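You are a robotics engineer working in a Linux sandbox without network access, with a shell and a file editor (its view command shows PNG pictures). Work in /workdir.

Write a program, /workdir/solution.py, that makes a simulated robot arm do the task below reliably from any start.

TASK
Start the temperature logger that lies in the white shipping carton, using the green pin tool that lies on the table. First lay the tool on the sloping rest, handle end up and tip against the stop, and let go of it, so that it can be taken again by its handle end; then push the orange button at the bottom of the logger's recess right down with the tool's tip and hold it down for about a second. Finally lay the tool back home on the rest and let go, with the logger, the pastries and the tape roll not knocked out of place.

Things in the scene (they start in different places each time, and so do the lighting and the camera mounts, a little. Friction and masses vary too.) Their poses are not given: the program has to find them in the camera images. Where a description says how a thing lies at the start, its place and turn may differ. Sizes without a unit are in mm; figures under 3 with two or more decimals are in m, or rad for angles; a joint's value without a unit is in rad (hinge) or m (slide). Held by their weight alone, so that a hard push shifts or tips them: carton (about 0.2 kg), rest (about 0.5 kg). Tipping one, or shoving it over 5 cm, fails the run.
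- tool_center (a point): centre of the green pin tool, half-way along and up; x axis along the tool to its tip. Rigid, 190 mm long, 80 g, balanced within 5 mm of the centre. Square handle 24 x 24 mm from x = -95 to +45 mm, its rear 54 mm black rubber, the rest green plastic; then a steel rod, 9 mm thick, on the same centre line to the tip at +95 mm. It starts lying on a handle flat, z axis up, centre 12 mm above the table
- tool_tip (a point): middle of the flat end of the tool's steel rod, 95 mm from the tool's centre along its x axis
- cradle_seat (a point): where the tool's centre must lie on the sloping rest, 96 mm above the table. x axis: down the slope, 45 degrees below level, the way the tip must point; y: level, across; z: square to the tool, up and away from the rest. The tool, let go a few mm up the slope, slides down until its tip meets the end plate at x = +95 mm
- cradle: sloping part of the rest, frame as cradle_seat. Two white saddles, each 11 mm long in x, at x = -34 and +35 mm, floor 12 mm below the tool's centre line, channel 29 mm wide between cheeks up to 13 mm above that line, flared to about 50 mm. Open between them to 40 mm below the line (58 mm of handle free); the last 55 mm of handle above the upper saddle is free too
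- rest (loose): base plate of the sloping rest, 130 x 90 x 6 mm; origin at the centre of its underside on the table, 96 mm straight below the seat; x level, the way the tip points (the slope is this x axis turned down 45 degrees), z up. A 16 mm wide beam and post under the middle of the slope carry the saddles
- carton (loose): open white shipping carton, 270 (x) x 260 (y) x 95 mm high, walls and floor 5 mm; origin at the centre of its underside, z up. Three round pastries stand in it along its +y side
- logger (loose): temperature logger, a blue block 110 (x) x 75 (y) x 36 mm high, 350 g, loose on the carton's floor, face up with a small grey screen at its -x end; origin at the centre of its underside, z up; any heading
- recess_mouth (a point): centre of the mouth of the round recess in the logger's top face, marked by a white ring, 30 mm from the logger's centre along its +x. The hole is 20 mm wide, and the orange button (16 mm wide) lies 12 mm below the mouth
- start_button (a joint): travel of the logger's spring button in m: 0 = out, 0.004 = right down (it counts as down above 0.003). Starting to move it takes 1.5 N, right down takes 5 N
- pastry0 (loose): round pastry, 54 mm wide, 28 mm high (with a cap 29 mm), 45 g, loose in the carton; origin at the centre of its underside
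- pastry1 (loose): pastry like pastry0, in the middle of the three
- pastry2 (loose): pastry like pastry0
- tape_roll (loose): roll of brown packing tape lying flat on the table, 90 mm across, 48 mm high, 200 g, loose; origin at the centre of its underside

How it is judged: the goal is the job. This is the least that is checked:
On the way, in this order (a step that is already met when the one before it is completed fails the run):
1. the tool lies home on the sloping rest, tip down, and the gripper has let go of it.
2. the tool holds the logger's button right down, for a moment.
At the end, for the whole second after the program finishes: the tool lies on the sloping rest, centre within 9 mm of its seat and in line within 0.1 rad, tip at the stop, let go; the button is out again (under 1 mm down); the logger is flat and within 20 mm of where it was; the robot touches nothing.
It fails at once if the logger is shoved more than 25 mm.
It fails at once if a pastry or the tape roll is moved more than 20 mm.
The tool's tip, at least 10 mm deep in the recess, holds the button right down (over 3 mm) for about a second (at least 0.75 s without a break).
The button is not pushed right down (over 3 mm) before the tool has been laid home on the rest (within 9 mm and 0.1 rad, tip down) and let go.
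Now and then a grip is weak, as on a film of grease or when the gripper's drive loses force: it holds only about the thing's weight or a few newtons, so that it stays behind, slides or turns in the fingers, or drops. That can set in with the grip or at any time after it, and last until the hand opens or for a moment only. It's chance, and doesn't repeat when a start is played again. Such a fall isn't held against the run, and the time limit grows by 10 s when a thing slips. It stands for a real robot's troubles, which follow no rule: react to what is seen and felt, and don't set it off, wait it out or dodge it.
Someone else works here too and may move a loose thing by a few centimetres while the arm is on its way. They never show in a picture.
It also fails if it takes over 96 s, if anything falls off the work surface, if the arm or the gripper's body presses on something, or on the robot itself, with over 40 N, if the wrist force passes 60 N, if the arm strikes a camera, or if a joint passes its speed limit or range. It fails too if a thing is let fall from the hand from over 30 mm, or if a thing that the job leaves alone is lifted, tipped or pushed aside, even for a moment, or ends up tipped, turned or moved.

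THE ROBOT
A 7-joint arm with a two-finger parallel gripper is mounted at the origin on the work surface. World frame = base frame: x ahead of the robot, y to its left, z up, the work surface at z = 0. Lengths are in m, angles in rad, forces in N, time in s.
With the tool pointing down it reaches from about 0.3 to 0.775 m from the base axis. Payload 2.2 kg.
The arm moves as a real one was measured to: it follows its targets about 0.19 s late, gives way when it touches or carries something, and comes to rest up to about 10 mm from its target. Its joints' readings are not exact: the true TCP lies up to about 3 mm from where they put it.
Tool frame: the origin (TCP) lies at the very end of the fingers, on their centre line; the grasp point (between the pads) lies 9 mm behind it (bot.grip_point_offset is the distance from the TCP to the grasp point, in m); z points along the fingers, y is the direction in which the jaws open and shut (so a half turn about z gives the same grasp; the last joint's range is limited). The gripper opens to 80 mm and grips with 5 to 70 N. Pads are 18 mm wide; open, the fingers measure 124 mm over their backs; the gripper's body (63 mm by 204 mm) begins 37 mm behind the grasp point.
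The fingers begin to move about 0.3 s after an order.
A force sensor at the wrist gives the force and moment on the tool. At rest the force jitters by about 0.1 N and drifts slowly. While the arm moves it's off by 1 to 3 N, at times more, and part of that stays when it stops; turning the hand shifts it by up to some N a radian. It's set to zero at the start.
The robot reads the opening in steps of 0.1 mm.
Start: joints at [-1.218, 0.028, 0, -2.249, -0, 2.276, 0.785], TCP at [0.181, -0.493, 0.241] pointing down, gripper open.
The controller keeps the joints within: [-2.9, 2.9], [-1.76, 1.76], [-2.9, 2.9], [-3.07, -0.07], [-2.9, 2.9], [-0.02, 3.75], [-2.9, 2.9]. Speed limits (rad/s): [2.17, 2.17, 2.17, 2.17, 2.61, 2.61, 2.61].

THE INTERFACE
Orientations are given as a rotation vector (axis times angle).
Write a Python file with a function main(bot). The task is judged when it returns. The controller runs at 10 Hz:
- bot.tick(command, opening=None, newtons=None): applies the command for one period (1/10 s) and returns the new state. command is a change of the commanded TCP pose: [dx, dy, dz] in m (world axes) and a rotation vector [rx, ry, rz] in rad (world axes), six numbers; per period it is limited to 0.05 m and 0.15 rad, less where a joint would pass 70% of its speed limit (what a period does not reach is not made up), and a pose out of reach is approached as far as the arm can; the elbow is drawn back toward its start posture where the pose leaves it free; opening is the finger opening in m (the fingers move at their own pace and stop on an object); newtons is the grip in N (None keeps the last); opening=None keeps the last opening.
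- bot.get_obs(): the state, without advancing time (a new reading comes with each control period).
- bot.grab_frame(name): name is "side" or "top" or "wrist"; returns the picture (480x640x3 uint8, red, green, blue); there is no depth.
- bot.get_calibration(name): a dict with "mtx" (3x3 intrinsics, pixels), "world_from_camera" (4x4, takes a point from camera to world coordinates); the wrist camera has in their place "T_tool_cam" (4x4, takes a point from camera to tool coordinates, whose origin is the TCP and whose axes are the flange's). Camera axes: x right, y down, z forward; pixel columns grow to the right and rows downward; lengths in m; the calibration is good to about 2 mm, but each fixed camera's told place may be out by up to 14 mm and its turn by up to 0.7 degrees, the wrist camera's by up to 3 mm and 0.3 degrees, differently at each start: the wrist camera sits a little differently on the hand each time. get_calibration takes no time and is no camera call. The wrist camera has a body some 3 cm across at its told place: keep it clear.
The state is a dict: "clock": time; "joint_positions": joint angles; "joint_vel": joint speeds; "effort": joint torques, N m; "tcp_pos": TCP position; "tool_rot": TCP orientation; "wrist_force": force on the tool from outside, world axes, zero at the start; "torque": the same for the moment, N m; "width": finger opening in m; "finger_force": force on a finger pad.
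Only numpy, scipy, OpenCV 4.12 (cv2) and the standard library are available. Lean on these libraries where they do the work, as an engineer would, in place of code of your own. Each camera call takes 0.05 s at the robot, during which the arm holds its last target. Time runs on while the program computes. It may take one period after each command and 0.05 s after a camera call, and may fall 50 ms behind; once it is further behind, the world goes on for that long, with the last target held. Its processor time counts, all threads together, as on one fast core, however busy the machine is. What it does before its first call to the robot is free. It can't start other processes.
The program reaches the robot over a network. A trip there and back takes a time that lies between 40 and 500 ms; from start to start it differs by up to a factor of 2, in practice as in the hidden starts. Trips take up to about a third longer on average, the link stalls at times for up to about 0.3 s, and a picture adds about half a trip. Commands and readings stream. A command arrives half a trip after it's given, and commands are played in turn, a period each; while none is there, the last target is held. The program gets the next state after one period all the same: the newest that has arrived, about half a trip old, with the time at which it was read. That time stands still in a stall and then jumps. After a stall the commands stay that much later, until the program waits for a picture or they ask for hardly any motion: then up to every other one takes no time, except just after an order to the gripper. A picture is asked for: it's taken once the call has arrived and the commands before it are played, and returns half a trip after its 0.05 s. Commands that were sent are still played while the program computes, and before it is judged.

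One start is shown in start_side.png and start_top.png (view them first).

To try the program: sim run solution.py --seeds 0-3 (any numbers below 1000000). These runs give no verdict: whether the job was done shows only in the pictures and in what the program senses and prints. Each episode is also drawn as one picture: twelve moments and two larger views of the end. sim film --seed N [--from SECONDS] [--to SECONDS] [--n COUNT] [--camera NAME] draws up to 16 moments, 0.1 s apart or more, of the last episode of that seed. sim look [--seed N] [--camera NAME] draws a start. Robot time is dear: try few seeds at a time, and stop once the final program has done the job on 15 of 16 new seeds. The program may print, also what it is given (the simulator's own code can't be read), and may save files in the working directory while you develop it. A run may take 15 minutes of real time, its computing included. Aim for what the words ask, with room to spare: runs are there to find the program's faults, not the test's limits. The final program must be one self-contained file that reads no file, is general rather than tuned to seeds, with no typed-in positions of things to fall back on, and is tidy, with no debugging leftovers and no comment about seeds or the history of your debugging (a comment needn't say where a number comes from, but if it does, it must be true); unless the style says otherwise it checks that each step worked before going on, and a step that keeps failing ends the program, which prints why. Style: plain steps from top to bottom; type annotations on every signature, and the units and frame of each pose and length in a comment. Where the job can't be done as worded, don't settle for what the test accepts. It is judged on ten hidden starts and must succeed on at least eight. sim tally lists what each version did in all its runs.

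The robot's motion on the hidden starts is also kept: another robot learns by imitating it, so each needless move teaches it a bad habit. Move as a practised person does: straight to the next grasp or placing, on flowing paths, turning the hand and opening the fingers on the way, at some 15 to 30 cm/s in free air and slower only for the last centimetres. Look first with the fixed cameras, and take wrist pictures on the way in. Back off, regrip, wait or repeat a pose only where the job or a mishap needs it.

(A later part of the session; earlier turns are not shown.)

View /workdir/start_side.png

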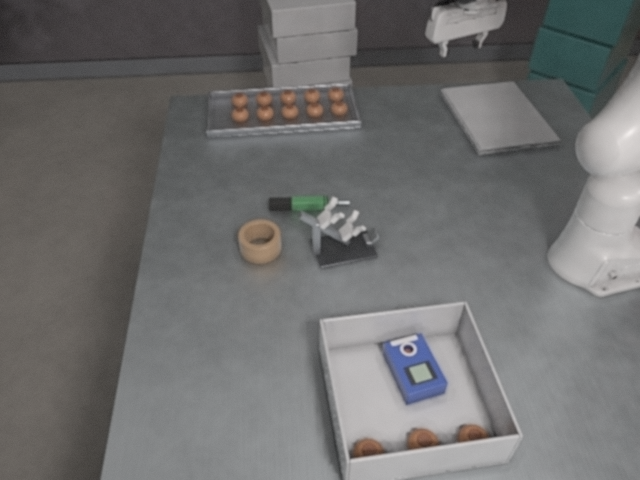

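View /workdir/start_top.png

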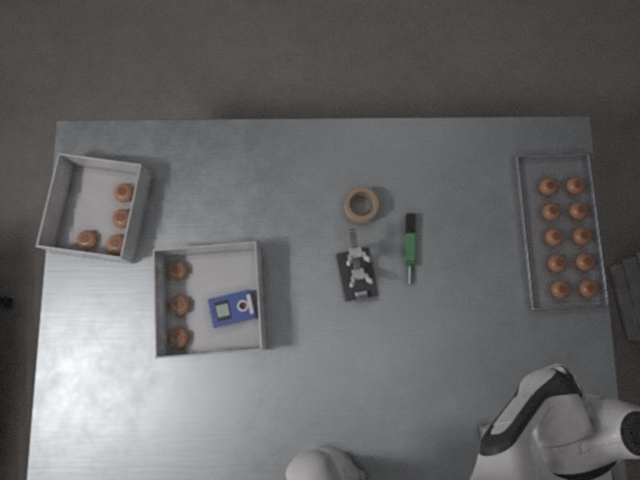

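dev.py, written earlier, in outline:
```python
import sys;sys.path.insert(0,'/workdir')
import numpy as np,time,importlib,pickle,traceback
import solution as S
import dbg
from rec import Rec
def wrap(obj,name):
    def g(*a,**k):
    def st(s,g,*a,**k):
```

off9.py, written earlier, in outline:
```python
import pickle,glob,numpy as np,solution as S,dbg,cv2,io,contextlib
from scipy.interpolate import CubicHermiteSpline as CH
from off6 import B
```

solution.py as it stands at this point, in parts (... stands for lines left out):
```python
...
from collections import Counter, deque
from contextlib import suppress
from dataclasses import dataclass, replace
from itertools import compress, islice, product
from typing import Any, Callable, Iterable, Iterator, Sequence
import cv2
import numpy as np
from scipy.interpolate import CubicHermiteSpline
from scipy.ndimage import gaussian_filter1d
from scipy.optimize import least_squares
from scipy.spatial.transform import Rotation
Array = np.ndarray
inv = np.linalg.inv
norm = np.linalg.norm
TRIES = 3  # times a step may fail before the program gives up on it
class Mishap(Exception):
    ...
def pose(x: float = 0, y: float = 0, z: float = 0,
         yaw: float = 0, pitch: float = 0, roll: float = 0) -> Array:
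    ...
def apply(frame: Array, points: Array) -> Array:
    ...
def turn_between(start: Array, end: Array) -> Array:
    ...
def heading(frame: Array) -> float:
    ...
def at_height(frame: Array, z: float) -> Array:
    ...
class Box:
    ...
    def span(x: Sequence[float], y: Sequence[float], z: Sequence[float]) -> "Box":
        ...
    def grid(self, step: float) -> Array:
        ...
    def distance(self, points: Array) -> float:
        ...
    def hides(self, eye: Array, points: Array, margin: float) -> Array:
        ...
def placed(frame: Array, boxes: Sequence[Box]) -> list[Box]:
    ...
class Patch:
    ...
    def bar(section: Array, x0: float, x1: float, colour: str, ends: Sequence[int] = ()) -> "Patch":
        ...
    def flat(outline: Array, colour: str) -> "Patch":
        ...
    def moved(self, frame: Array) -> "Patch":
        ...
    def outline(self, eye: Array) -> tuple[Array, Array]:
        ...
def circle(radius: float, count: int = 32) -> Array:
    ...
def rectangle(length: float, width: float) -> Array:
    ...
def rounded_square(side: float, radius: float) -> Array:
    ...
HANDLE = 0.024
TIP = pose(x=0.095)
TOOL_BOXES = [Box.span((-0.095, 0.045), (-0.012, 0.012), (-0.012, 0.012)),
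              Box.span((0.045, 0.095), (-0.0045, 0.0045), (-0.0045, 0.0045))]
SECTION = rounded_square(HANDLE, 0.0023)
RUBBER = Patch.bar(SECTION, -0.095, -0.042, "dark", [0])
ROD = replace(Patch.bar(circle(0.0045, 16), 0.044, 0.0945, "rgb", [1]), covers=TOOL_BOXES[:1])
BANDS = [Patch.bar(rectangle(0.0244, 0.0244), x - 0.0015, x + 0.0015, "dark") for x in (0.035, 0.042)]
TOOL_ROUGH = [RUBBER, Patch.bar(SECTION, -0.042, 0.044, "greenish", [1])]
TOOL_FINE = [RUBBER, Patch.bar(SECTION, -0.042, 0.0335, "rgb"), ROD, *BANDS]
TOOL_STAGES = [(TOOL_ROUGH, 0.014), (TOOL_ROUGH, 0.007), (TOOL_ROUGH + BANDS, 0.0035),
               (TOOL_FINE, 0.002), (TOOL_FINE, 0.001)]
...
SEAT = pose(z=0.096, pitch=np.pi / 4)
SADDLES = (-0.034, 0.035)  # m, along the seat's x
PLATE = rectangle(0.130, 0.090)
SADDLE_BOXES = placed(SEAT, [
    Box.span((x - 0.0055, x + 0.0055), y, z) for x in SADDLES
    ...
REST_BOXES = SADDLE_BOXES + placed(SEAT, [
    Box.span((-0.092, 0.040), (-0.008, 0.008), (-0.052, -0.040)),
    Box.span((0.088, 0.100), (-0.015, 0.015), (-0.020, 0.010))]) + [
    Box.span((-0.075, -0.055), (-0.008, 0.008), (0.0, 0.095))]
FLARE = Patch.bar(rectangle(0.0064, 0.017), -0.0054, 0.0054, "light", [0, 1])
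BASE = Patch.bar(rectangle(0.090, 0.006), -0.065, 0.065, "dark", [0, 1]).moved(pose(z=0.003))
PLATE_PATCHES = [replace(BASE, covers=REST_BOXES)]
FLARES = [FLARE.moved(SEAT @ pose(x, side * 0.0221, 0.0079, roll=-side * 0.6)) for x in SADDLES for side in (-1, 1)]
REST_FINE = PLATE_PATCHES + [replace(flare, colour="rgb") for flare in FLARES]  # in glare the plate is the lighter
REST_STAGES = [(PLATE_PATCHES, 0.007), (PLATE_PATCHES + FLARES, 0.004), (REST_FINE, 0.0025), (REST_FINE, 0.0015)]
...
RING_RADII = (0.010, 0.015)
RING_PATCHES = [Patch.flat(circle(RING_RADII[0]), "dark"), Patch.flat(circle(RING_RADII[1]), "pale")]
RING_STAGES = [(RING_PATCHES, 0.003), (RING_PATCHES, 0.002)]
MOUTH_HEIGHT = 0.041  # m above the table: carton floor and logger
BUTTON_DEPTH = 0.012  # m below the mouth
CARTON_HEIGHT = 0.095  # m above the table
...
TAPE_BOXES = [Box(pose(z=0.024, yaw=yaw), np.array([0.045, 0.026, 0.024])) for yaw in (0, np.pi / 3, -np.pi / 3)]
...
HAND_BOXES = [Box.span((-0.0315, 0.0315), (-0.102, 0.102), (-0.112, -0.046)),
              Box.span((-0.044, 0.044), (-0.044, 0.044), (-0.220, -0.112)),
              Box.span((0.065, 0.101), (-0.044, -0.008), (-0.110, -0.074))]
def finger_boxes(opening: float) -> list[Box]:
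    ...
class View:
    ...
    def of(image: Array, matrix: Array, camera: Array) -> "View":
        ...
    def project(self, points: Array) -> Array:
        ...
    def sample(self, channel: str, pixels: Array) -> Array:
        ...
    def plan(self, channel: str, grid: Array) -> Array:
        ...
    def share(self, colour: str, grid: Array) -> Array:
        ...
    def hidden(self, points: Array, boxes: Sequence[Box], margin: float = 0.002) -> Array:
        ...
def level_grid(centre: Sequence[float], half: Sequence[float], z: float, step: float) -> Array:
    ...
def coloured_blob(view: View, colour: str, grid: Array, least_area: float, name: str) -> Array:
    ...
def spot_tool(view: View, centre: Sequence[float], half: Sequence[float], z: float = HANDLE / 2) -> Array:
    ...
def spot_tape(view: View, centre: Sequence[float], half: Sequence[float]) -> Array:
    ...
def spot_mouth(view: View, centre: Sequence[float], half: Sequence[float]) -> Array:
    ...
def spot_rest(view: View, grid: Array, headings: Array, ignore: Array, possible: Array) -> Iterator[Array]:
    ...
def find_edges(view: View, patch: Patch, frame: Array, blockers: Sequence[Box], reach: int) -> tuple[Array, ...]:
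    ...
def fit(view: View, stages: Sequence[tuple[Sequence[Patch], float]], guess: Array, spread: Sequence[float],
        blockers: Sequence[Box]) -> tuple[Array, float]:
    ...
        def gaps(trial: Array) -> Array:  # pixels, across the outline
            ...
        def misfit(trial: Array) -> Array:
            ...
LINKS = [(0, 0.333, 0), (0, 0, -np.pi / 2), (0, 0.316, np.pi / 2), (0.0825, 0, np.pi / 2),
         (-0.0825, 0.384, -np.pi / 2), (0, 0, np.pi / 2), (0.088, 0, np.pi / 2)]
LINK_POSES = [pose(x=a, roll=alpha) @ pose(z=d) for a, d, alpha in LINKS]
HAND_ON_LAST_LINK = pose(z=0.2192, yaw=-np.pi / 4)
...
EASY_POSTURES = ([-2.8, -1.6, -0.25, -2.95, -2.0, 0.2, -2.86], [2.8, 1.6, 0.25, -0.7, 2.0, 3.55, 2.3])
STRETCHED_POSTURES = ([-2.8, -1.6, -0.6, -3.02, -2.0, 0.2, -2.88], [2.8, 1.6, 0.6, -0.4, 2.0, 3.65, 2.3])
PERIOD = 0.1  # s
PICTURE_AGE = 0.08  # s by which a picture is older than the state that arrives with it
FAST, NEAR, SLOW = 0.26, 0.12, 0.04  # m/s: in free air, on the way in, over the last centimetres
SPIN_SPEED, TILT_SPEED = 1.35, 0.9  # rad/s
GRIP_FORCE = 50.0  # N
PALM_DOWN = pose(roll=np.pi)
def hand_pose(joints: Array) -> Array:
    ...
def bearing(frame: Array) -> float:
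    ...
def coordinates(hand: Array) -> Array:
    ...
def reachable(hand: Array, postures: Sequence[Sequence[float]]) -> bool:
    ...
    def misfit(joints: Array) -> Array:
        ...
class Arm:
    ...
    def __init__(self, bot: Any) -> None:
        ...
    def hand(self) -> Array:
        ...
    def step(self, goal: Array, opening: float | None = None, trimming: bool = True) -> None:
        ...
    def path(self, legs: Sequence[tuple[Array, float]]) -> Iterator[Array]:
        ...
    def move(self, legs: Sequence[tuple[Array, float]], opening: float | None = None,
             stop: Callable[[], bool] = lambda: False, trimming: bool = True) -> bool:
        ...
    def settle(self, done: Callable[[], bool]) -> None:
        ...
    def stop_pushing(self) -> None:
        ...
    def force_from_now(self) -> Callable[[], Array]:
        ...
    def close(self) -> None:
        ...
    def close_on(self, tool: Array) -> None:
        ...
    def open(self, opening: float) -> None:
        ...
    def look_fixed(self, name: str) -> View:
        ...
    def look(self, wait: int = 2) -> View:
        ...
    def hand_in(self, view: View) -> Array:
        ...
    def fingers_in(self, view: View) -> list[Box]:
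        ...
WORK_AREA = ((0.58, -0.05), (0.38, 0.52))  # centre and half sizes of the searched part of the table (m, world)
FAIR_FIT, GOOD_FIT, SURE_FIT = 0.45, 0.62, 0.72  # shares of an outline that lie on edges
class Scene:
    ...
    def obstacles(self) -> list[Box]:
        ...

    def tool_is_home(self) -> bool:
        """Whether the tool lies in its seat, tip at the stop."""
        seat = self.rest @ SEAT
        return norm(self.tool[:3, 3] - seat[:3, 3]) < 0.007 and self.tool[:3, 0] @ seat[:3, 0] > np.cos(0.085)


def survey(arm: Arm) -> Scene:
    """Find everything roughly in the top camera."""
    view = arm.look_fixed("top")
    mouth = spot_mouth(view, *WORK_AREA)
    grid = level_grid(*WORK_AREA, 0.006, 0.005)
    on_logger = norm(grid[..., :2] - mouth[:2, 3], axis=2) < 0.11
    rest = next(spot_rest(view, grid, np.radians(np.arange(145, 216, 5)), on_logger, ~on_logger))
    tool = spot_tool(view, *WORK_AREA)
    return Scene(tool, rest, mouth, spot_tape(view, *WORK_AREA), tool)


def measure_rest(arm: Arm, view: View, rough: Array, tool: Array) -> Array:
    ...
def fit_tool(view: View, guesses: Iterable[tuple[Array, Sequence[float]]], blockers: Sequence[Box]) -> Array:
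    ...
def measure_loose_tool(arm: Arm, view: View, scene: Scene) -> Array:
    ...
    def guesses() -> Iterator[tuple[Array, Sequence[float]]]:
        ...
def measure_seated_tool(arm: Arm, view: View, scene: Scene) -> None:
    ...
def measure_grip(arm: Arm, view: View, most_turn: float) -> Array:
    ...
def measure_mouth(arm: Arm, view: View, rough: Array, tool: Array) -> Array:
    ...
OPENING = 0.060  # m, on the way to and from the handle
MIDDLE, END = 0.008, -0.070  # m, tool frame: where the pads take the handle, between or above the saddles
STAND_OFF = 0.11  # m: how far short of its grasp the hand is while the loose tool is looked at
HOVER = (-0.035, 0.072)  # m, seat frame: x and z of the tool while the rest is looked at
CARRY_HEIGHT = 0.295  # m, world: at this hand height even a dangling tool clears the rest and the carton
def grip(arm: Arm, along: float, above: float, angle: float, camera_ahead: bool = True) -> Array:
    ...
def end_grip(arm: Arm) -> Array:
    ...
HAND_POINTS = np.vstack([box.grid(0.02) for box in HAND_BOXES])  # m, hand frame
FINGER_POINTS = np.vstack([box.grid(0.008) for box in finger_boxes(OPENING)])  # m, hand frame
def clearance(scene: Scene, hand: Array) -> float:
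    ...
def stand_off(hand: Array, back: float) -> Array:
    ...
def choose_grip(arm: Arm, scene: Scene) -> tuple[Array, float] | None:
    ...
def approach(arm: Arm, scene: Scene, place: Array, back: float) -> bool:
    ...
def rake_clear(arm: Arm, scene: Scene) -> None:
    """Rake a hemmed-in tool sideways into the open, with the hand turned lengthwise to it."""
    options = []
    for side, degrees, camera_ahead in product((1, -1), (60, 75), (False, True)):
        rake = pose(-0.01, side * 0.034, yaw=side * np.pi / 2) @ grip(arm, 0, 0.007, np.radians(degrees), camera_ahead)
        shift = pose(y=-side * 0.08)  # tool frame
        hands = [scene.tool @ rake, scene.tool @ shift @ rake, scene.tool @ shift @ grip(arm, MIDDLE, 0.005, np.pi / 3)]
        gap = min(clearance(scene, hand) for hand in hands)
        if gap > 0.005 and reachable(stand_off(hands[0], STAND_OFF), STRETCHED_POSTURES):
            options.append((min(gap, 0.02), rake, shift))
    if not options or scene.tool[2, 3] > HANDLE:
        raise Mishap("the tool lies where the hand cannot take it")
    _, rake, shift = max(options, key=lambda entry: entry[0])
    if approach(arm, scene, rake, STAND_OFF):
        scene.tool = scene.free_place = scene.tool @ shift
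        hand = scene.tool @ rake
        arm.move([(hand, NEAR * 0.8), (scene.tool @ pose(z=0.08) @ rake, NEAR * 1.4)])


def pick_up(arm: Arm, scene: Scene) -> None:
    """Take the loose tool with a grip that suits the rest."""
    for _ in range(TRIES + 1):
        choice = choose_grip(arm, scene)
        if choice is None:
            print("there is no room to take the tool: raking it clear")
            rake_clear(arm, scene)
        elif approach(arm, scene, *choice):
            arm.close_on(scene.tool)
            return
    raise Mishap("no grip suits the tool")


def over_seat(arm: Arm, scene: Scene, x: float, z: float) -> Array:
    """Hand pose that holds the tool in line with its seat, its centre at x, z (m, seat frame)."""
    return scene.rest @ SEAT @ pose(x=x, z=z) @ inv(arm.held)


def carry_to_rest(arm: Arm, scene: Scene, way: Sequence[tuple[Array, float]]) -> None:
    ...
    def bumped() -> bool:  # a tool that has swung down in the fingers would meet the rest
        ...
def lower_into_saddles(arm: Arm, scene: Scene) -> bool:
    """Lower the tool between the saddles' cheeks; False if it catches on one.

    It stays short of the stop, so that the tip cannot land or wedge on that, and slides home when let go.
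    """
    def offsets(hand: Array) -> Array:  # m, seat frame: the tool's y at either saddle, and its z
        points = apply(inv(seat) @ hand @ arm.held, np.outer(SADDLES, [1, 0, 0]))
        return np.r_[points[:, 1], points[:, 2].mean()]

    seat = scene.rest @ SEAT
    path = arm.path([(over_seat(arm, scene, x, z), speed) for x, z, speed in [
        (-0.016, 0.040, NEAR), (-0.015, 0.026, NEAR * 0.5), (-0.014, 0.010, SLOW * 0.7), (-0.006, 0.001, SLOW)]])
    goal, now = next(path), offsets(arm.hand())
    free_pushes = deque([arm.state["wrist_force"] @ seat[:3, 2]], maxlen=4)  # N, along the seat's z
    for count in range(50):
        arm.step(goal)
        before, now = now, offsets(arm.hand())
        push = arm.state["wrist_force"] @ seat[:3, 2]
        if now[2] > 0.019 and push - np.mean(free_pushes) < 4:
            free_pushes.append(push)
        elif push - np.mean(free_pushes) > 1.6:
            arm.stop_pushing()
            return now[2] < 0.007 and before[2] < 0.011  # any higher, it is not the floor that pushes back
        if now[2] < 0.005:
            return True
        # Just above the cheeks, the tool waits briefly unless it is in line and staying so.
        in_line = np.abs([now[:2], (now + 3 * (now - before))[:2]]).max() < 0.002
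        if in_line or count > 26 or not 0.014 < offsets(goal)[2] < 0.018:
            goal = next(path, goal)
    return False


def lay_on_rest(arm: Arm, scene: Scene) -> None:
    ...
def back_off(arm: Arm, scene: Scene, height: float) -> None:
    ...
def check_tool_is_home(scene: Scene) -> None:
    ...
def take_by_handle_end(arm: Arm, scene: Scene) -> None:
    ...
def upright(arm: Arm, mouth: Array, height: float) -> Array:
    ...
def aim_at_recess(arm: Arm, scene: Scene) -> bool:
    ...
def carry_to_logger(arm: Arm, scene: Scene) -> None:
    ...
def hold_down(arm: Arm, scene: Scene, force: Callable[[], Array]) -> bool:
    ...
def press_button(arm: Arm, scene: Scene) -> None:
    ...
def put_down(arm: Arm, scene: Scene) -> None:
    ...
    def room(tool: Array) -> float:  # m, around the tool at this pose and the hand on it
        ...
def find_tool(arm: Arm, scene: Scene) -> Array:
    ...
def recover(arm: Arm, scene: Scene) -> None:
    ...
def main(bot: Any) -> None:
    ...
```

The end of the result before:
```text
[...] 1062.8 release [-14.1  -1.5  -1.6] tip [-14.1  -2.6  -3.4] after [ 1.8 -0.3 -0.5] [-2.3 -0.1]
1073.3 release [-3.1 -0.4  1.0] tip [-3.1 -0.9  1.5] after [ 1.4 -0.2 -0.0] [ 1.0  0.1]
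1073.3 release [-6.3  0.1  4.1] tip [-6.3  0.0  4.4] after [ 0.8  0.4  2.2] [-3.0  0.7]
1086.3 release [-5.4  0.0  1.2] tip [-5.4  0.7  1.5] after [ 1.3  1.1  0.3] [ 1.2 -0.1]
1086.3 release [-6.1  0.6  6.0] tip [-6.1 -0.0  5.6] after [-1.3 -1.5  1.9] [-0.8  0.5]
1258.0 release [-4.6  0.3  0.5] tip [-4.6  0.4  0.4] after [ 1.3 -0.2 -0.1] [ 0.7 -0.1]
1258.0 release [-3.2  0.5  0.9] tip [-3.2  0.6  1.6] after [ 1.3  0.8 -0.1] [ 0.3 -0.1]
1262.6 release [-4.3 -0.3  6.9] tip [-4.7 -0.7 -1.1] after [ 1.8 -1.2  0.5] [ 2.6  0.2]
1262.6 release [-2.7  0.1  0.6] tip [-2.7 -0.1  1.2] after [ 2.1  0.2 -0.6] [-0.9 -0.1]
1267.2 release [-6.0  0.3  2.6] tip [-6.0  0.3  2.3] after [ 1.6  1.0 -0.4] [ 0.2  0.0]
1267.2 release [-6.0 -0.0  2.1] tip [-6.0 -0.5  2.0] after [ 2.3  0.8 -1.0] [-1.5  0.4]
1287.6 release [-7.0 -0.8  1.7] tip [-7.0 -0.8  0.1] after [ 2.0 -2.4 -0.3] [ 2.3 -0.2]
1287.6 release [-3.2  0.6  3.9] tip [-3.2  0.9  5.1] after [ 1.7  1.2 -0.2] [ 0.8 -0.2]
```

```bash
cd /workdir && python - <<'E'
s=open('solution.py').read()
old=s[s.index('        """Whether the tool lies in its seat'):s.index("\n\ndef survey")]
new='''        """Whether the tool lies on both saddles, tip at the stop."""
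        offset = inv(self.rest @ SEAT) @ self.tool  # seat frame
        return norm(offset[:3, 3]) < 0.007 and offset[0, 0] > np.cos(0.085) and abs(offset[2, 0]) < 0.045
'''
s=s.replace(old,new).replace("(-0.006, 0.001, SLOW)","(-0.007, 0.001, SLOW)")
open('solution.py','w').write(s)
E
cat > inj_w.py <<'E'
import sys;sys.path.insert(0,'/workdir')
import dev,solution as S
N=[0]
_l=S.lower_into_saddles
def l(arm,scene):
    N[0]+=1;ok=_l(arm,scene)
    if ok and N[0] in(1,3):
        print('INJECT wedge');arm.move([(S.over_seat(arm,scene,-.006,.009),S.SLOW),(S.over_seat(arm,scene,.001,.009),S.SLOW*.4)]);arm.settle(lambda:False)
    return ok
S.lower_into_saddles=l
def main(b):
    N[0]=0;dev.main(b)
E
sim run inj_w.py --seeds 400 > o.txt; grep -v -e 'fit rest' -e held -e ' open ' -e 'fit ring' o.txt | cut -c1-150
```

```text
seed 400: ran (23.5 s, 3.16 s of it while the program computed)
  peaks (forces smoothed over 0.04 s; joint_speed as a share of its limit): {'wrist_N': 2.04, 'joint_speed': 0.58}
  printed:
    0.0 pick_up
    0.0 approach
       fit tool pos [ 576.5 -322.2   10.1] ypr [153.5   0.1   0. ] d [-0.6  0.  -1.9] [-0.   0.1  0. ] sup 0.89
      7.3 close_on err [ 2.4 -1.1 -1.2] [ 0.2 -0.   0.2] F [-0.7  0.   0.3] w 0.023738000000000002 ff 49.8 q [-0.55  0.95  0.06 -1.39 -0.07  1.99 -2.3
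    7.3 carry_to_rest
    9.6 lay_on_rest
       fit tool pos [ 511.4 -155.3  167.6] ypr [168.2  45.3  -0.8] d [-0.2 -0.6  1.2] [0.6 1.3 0.2] sup 0.85
    10.2 lower_into_saddles
       seat offset [-6.7 -1.9  4.7]
    INJECT wedge
      14.5 settle err [-2.4  0.5  2.3] [-0.   0.2 -0. ] F [ 0.1 -0.8 -0.4] w 0.023738000000000002 ff 49.8 q [-0.48  0.39  0.18 -2.45  0.1   3.24 -2.58
    15.1 back_off
       fit tool pos [ 542.2 -165.9   90.5] ypr [168.5  44.6   0.2] d [ 4.9 -2.4 -0.6] [-0.6 -0.1 -0.2] sup 0.33
       fit tool pos [ 553.9 -168.6  103.3] ypr [168.8  44.7   0.6] d [-5.6 -2.   0.1] [-0.4 -0.   0. ] sup 0.24
       fit tool pos [ 552.7 -168.5  103.2] ypr [169.2  41.8   0.9] d [-11.6  -1.8  -0.3] [-0.  0.  0.] sup 0.26
       fit tool pos [ 551.5 -168.4  103.1] ypr [169.5  38.9   0.8] d [-10.7  -1.7  -0.7] [ 0.2 -0.1 -0.3] sup 0.27
      !! 17.0 back_off: the tool cannot be made out
    mishap at 17.0 s: the tool cannot be made out
    17.0 recover
    18.4 find_tool
       fit tool pos [ 501.8 -157.7   12.1] ypr [169.9   0.    0. ] d [-3.   1.   0.1] [-2.8  0.   0. ] sup 0.25
       fit tool pos [ 576.5 -322.2   10.1] ypr [153.5   0.1   0. ] d [0. 0. 0.] [ 0.  0. -0.] sup 0.0
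       fit tool pos [ 503.4 -156.6   16.9] ypr [173.2   9.2   7.7] d [-4.3 -0.3  1.9] [0.7 9.2 7.7] sup 0.67
       fit tool pos [ 506.5 -158.    22.9] ypr [-8.6 -2.5 -6.4] d [ 7.6 -0.7  7.9] [-1.1 -2.5 -6.4] sup 0.46
       fit tool pos [ 503.6 -160.6   53. ] ypr [169.3  37.6   2.8] d [-6.   1.4  8.6] [-2.8 20.4  3.8] sup 0.83
       fit tool pos [ 508.5 -163.6   52.8] ypr [-13.7  12.1  -1.7] d [ 5.1 -3.7 11.7] [-6.1 -5.   0.2] sup 0.35
       fit tool pos [ 510.7 -161.7   46.1] ypr [171.8 -13.9   3.7] d [-8.9  1.5  6. ] [-0.7  3.3  3.5] sup 0.36
       fit tool pos [ 508.7 -160.6   49.3] ypr [-11.6 -22.9   0.1] d [ 9.7 -0.8  3.5] [-3.8 -5.8 -1.1] sup 0.47
       fit tool pos [ 504.6 -161.5   63.8] ypr [169.   39.8   0.4] d [  6.2  -0.1 -10.9] [-2.9 -0.2  2.9] sup 0.81
       fit tool pos [ 502.4 -162.6   80.4] ypr [-13.7  39.2  -4.2] d [-2.5 -1.3  3.4] [-5.  -0.8 -0.1] sup 0.32
       fit tool pos [ 512.8 -164.6   79.3] ypr [172.4 -41.    1.8] d [-6.3  1.9  9.3] [-0.3 -0.9  1.5] sup 0.09
       fit tool pos [ 497.3 -160.6   67.7] ypr [-14.9 -56.7   4.6] d [-9.3  0.1 -3.2] [ -4.4 -16.8  -0.6] sup 0.27
       fit tool pos [ 504.8 -162.8   94.9] ypr [169.2  51.2   0.8] d [ 4.  -0.8 -2.6] [ -2.7 -11.8   4.7] sup 0.55
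       fit tool pos [ 497.7 -162.1   99.5] ypr [-12.4  57.7  -0.7] d [-2.8  0.7 -5.9] [-3.1 -5.2  4.4] sup 0.32
    18.8 pick_up
    there is no room to take the tool: raking it clear
    18.8 rake_clear
      !! 18.8 rake_clear: the tool lies where the hand cannot take it
      !! 18.8 pick_up: the tool lies where the hand cannot take it
    mishap at 18.8 s: the tool lies where the hand cannot take it
    18.8 recover
    19.7 find_tool
       fit tool pos [ 502.3 -157.6   12.1] ypr [170.7   0.    0. ] d [-3.1  1.2  0.1] [-2.5  0.   0. ] sup 0.31
       fit tool pos [ 504.5 -160.7   58. ] ypr [169.   39.    1.4] d [-3.7  0.1  3.5] [-0.3  1.4 -1.2] sup 0.84
       fit tool pos [ 504.  -156.4   18. ] ypr [173.   10.5   7.6] d [-4.5 -0.3  3. ] [-0.1 10.5  7.6] sup 0.46
       fit tool pos [ 506.8 -158.6   22.8] ypr [-11.1  -2.6  -4.5] d [ 7.6 -1.5  7.8] [-4.1 -2.6 -4.5] sup 0.4
       fit tool pos [ 503.9 -160.    50.7] ypr [169.2  37.5   2.6] d [-5.   1.   6.4] [-3.1 20.4  3.8] sup 0.8
       fit tool pos [ 507.5 -159.8   44.8] ypr [-7.7 14.4 -0.4] d [ 5.7 -0.3  3.6] [-0.6 -2.7 -0.2] sup 0.38
       fit tool pos [ 511.1 -161.2   45.8] ypr [171.9 -14.1   2.8] d [-9.   1.2  5.7] [-0.9  3.1  2.6] sup 0.39
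       fit tool pos [ 509.8 -160.9   54.8] ypr [-11.2 -24.3   0.3] d [12.  -1.1  8.6] [-3.8 -7.1 -0.9] sup 0.5
       fit tool pos [ 504.9 -161.1   62.4] ypr [168.9  39.9   0.3] d [  7.4  -0.6 -11.7] [-3.1 -0.1  2.9] sup 0.84
       fit tool pos [ 503.4 -161.6   73.5] ypr [-6.2 35.7  3.5] d [ 2.1 -0.  -1.7] [ 0.7 -4.4  3. ] sup 0.38
       fit tool pos [ 512.6 -163.1   71.2] ypr [173.  -39.6   0.5] d [-10.7   0.5   2.5] [-0.   0.5  0.5] sup 0.24
       fit tool pos [ 496.6 -160.2   61.8] ypr [-12.8 -57.1   2. ] d [-14.2   0.5  -6.9] [ -3.3 -17.1  -1.9] sup 0.25
       fit tool pos [ 505.6 -163.3  110.8] ypr [169.1  55.6   1.3] d [-10.5  -0.1   3.9] [-2.3 -7.3  4.9] sup 0.53
       fit tool pos [ 498.7 -161.6  109.6] ypr [-10.8  59.1  -0.5] d [-11.5   1.   -0.6] [-2.  -3.9  2.9] sup 0.33
    20.1 pick_up
    there is no room to take the tool: raking it clear
    20.1 rake_clear
      !! 20.1 rake_clear: the tool lies where the hand cannot take it
      !! 20.1 pick_up: the tool lies where the hand cannot take it
    mishap at 20.1 s: the tool lies where the hand cannot take it
    20.1 recover
    21.0 find_tool
       fit tool pos [ 502.2 -157.5   12.1] ypr [169.7   0.    0. ] d [-2.7  1.   0.1] [-3.3  0.   0. ] sup 0.27
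       fit tool pos [ 504.8 -160.9   60.9] ypr [169.   39.3   1.3] d [-2.   0.2  2.1] [-0.1  0.2 -0.1] sup 0.86
       fit tool pos [ 505.1 -158.2   29.1] ypr [171.7  16.6  10.5] d [-5.7  1.3 14.1] [-0.9 16.6 10.5] sup 0.56
       fit tool pos [ 506.4 -158.3   21.2] ypr [-11.4  -1.7  -4. ] d [ 7.1 -1.2  6.2] [-3.9 -1.7 -4. ] sup 0.43
       fit tool pos [ 504.  -160.1   52.5] ypr [169.1  37.6   2.4] d [-5.7  1.2  8.1] [-3.3 20.4  3.7] sup 0.87
       fit tool pos [ 507.7 -160.2   44.3] ypr [-8.7 13.2 -1.7] d [ 6.  -0.8  3.1] [-1.7 -4.  -1.2] sup 0.41
       fit tool pos [ 513.9 -161.8   51.6] ypr [172.6  -4.5   8.4] d [-9.9  1.6 12. ] [-0.4 12.7  8.3] sup 0.37
       fit tool pos [ 508.2 -160.3   49. ] ypr [-11.5 -26.   -1.5] d [ 8.6 -0.8  3.5] [-4.1 -8.9 -2.8] sup 0.41
       fit tool pos [ 505.1 -161.3   65.3] ypr [168.8  40.1   0.1] d [ 5.4 -0.3 -9.7] [-3.2  0.   2.8] sup 0.86
       fit tool pos [ 503.  -161.4   70.9] ypr [-8.5 35.8  2.5] d [ 3.4 -0.1 -4.1] [-1.3 -4.3  3.5] sup 0.27
       fit tool pos [ 512.6 -162.9   72.7] ypr [173.2 -39.9  -2.3] d [-9.7  0.5  3.6] [ 0.2  0.2 -2.2] sup 0.17
       fit tool pos [ 497.6 -160.7   68.9] ypr [-12.8 -57.    3.8] d [-8.8 -0.  -2.1] [ -3.3 -17.   -0.2] sup 0.24
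       fit tool pos [ 504.8 -162.3   82.1] ypr [168.7  47.5  -1.8] d [15.5 -1.  -8.3] [ -3.1 -15.5   2.3] sup 0.62
       fit tool pos [ 498.7 -161.5  108.9] ypr [-11.1  58.9  -0.3] d [-10.8   1.1  -1. ] [-2.2 -4.   3.5] sup 0.36
    21.4 pick_up
    there is no room to take the tool: raking it clear
    21.4 rake_clear
      !! 21.4 rake_clear: the tool lies where the hand cannot take it
      !! 21.4 pick_up: the tool lies where the hand cannot take it
    mishap at 21.4 s: the tool lies where the hand cannot take it
    giving up after 3 tries: the tool lies where the hand cannot take it
    /workdir/data/r1799222336.6.pkl
seed 400 drawn, picture: /workdir/pics/film_57_400.png
1 run
```

View /workdir/pics/film_57_400.png

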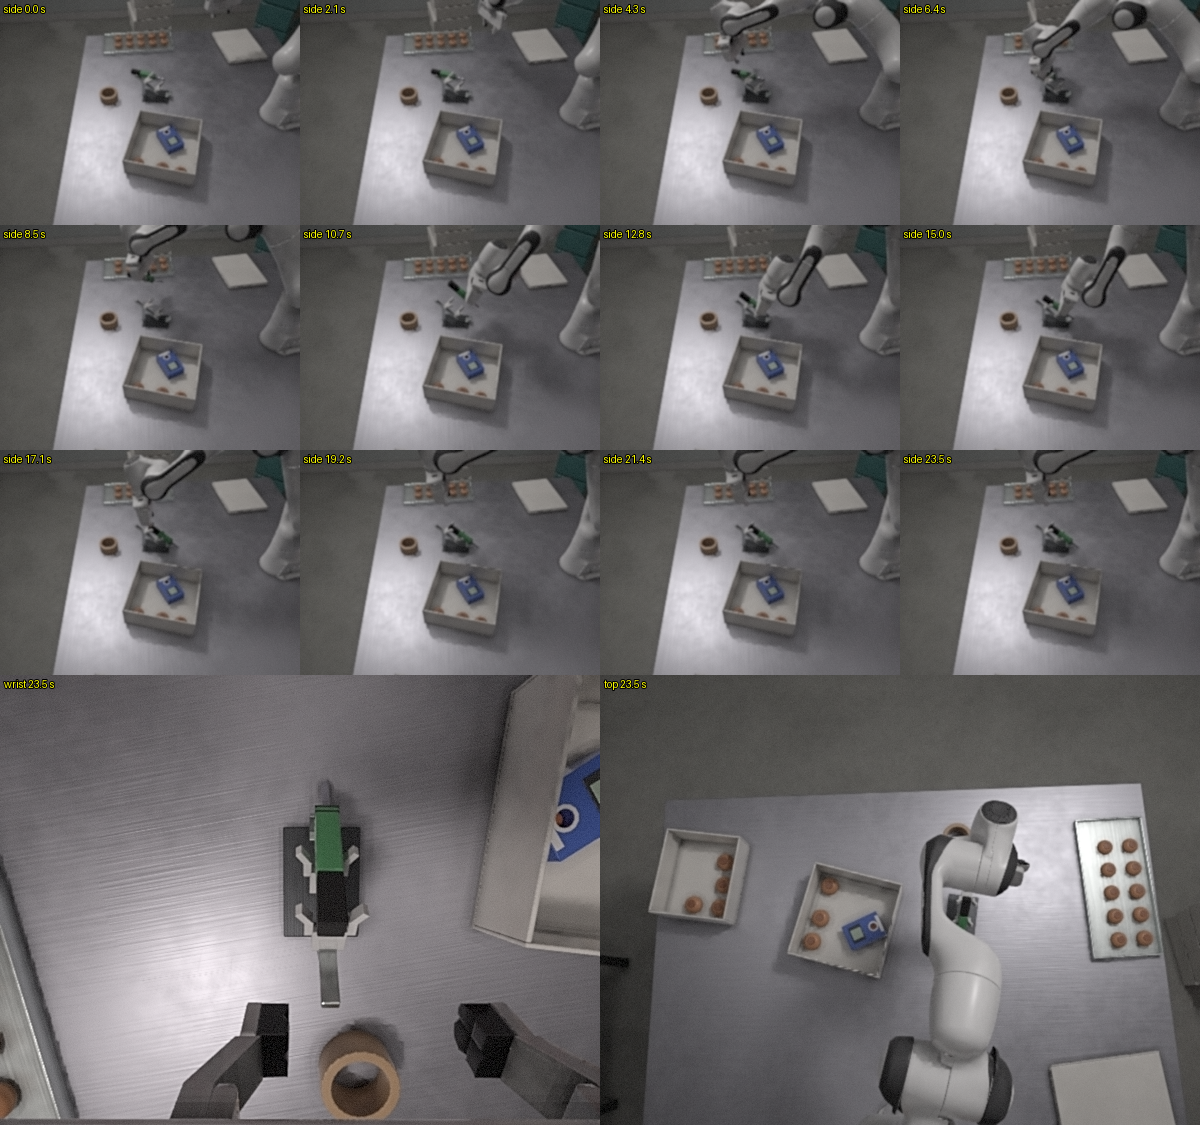

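```bash
cd /workdir && cat > off26.py <<'E'
import pickle,glob,cv2,numpy as np,solution as S,dbg
from off9 import view
np.set_printoptions(precision=1,suppress=True)
d=pickle.load(open(sorted(glob.glob('data/r*.pkl'))[-1],'rb'))
r=S.pose(.544,-.169,0,np.radians(168))
for p in d['pics'][-4:]:
    a,v=view(d,p);sc=S.Scene(r,r,S.pose(.52,.096,.04),S.pose(.73,-.17),r);sc.tool=S.measure_loose_tool(a,v,sc);sc.rest=S.measure_rest(a,v,r,sc.tool)
    D=S.inv(sc.rest@S.SEAT)@sc.tool;print(D[:3,3]*1e3,D[:3,0]*100)
    for al in(-.07,-.058,-.045,.008):print(al,[[round(S.clearance(sc,sc.tool@S.grip(a,al,.005,np.radians(g),c))*1e3) for g in(45,52,60,75,90)] for c in(1,0)])
sc.tool=sc.rest@S.SEAT;print('seated')
for al in(-.07,-.058,-.045,.008):print(al,[[round(S.clearance(sc,sc.tool@S.grip(a,al,.005,np.radians(g),c))*1e3) for g in(45,52,60,75,90)] for c in(1,0)])
print(S.choose_grip(a,sc))
E
python off26.py | grep -v ' fit '
```

```text
[50.5 -2.3  7. ] [99.7 -0.7  8.3]
-0.07 [[-3, -3, -3, -2, 0], [-3, -3, -3, -2, 0]]
-0.058 [[0, 1, 0, -1, 0], [0, 1, 0, -1, 0]]
-0.045 [[4, 3, 5, 10, 8], [4, 3, 5, 10, 8]]
0.008 [[1, 2, 3, 4, 6], [-3, 0, 3, 4, 6]]
[51.1 -2.5  6.8] [99.6 -0.4  8.7]
-0.07 [[-3, -3, -3, -3, -1], [-3, -3, -3, -3, -1]]
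-0.058 [[-1, 1, 1, -2, 0], [-1, 1, 1, -2, 0]]
-0.045 [[3, 3, 4, 10, 8], [3, 3, 4, 10, 8]]
0.008 [[0, 2, 2, 4, 5], [-3, 0, 2, 4, 5]]
[51.6 -2.7  6.4] [99.7 -0.4  8.3]
-0.07 [[-3, -3, -3, -2, -1], [-3, -3, -3, -2, -1]]
-0.058 [[-1, 1, 2, -1, -1], [-1, 1, 2, -1, -1]]
-0.045 [[3, 2, 4, 10, 9], [3, 2, 4, 10, 9]]
0.008 [[0, 2, 2, 3, 5], [-3, 0, 2, 3, 5]]
[60.2 -3.6 -0.8] [99.2 -0.1 12.7]
-0.07 [[-5, -5, -4, -4, -4], [-5, -5, -4, -4, -4]]
-0.058 [[-3, -4, 1, 3, 4], [-3, -4, 1, 3, 4]]
-0.045 [[-5, -5, -4, 3, 5], [-5, -5, -4, 3, 5]]
0.008 [[1, 3, 3, 3, 1], [-5, -1, -1, 3, 1]]
seated
-0.07 [[19, 19, 19, 20, 21], [19, 19, 19, 20, 21]]
-0.058 [[7, 7, 7, 8, 9], [7, 7, 7, 8, 9]]
-0.045 [[-1, -1, -1, -1, -1], [-1, -1, -1, -1, -1]]
0.008 [[1, 0, 5, 11, 10], [1, 0, 5, 11, 10]]
(array([[ 0.9, -0. ,  0.3,  0. ],
       [ 0. , -1. , -0. , -0. ],
       [ 0.3,  0. , -0.9, -0. ],
       [ 0. ,  0. ,  0. ,  1. ]]), 0.11)
```

```bash
cd /workdir && python - <<'E'
s=open('solution.py').read()
s=s.replace('''    if not options or scene.tool[2, 3] > HANDLE:
        raise''','''    if not options:
        raise''')
old=s[s.index("def pick_up("):s.index("def over_seat(")]
new='''def lift_clear(arm: Arm, scene: Scene) -> None:
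    """Take a tool that leans on something with whatever grip has most room, and lay it flat on the table."""
    options = [grip(arm, along, 0.005, np.radians(degrees), camera_ahead)
               for along, degrees, camera_ahead in product(np.arange(-0.08, 0.03, 0.007), (75, 90), (True, False))]
    for option in sorted(options, key=lambda option: -clearance(scene, scene.tool @ option))[:8]:
        if reachable(stand_off(scene.tool @ option, STAND_OFF), STRETCHED_POSTURES):
            if approach(arm, scene, option, STAND_OFF):
                arm.close_on(scene.tool)
                recover(arm, scene)
            return
    raise Mishap("the tool lies where the hand cannot take it")


def pick_up(arm: Arm, scene: Scene) -> None:
    """Take the loose tool with a grip that suits the rest."""
    for _ in range(TRIES + 1):
        choice = choose_grip(arm, scene)
        if choice is None:
            print("there is no room for a proper grip: moving the tool clear")
            (rake_clear if scene.tool[2, 3] < HANDLE else lift_clear)(arm, scene)
        elif approach(arm, scene, *choice):
            arm.close_on(scene.tool)
            return
    raise Mishap("no grip suits the tool")


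'''
s=s.replace(old,new)
open('solution.py','w').write(s)
E
cat > inj_w.py <<'E'
import sys;sys.path.insert(0,'/workdir')
import dev,solution as S
N=[0,0]
_l=S.lower_into_saddles;_c=S.check_tool_is_home
def l(arm,scene):
    N[0]+=1;ok=_l(arm,scene)
    if ok and N[0]==1:
        print('INJECT overshoot');arm.move([(S.over_seat(arm,scene,-.006,.009),S.SLOW),(S.over_seat(arm,scene,.001,.009),S.SLOW*.4)]);arm.settle(lambda:False)
    return ok
_h=S.Scene.tool_is_home
def h(s):return _h(s) and N[0]!=3
S.Scene.tool_is_home=h
S.lower_into_saddles=l
def main(b):
    N[0]=0;dev.main(b)
E
sim run inj_w.py --seeds 400 > o.txt; grep -v -e 'fit ' -e held -e ' open ' o.txt | cut -c1-150
```

```text
seed 400: ran (87.2 s, 6.12 s of it while the program computed)
  peaks (forces smoothed over 0.04 s; joint_speed as a share of its limit): {'wrist_N': 8.7, 'joint_speed': 0.69}
  printed:
    0.0 pick_up
    0.0 approach
      7.2 close_on err [ 2.5 -1.1 -0.9] [ 0.2 -0.   0.3] F [-0.6  0.2  0.6] w 0.023738000000000002 ff 49.8 q [-0.55  0.95  0.06 -1.39 -0.08  1.99 -2.3
    7.2 carry_to_rest
    9.5 lay_on_rest
    10.0 lower_into_saddles
       seat offset [-5.8 -0.9  3.4]
    INJECT overshoot
      14.5 settle err [-1.7  0.6  1.7] [-0.1  0.2  0. ] F [-0.1 -0.7 -0.4] w 0.023881 ff 31.8 q [-0.48  0.39  0.18 -2.46  0.08  3.27 -2.57]
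    15.1 back_off
      !! 17.1 back_off: the tool cannot be made out
    mishap at 17.1 s: the tool cannot be made out
    17.1 recover
    18.4 find_tool
    18.8 pick_up
    there is no room for a proper grip: moving the tool clear
    18.8 approach
    seen from close by, the tool needs another approach
    there is no room for a proper grip: moving the tool clear
    22.1 approach
      29.8 close_on err [-0.7  0.4  1.2] [0.4 0.3 0.6] F [-1.6  0.5  2.7] w 0.023595 ff 50.0 q [ 0.14  0.45 -0.28 -2.26  1.36  3.08 -0.44]
    29.8 recover
    29.8 put_down
      36.0 settle err [ 10.5 -12.2  -2.7] [-0.8 -0.6 -0.3] F [ 0.5  0.1 -1.6] w 0.023881 ff 12.0 q [-0.48  1.4  -0.05 -0.52  0.06  1.47  0.77]
    37.6 find_tool
    38.1 approach
      44.4 close_on err [ 2.8 -1.5 -3.7] [0.1 0.1 0. ] F [-0.8  0.5  0.8] w 0.023738000000000002 ff 49.8 q [-0.55  0.94  0.07 -1.39 -0.07  1.99 -2.33]
    44.4 carry_to_rest
    46.7 lay_on_rest
    47.1 lower_into_saddles
       seat offset [-8.  -0.7  4. ]
    50.3 back_off
    52.2 take_by_handle_end
      54.3 close_on err [-2.7  1.4  0.8] [ 0.1 -0.6 -0.1] F [-0.9 -0.3  0.1] w 0.023452 ff 50.0 q [-0.27  0.61 -0.01 -1.64 -0.05  1.98 -2.42]
    55.2 carry_to_logger
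    58.8 press_button
    62.4 carry_to_rest
    65.2 lay_on_rest
    65.6 lower_into_saddles
       seat offset [-12.2   0.4   4.9]
    68.7 back_off
    mishap at 70.0 s: the tool does not lie home on the rest
    70.0 recover
    71.2 find_tool
    71.5 back_off
    74.0 pick_up
    74.0 approach
      79.5 close_on err [-1.3  1.4 -2.5] [-0.   0.   0.2] F [-1.8 -0.1  1.4] w 0.023738000000000002 ff 49.8 q [-0.56  0.42  0.27 -2.4   0.24  3.23 -2.
    79.5 carry_to_rest
    80.5 lay_on_rest
    80.9 lower_into_saddles
       seat offset [-7.3  0.5  4. ]
    83.8 back_off
    done at 85.7 s: the logger is started and the tool lies home on the rest
    /workdir/data/r1799222479.5.pkl
seed 400 drawn, picture: /workdir/pics/film_58_400.png
1 run
```

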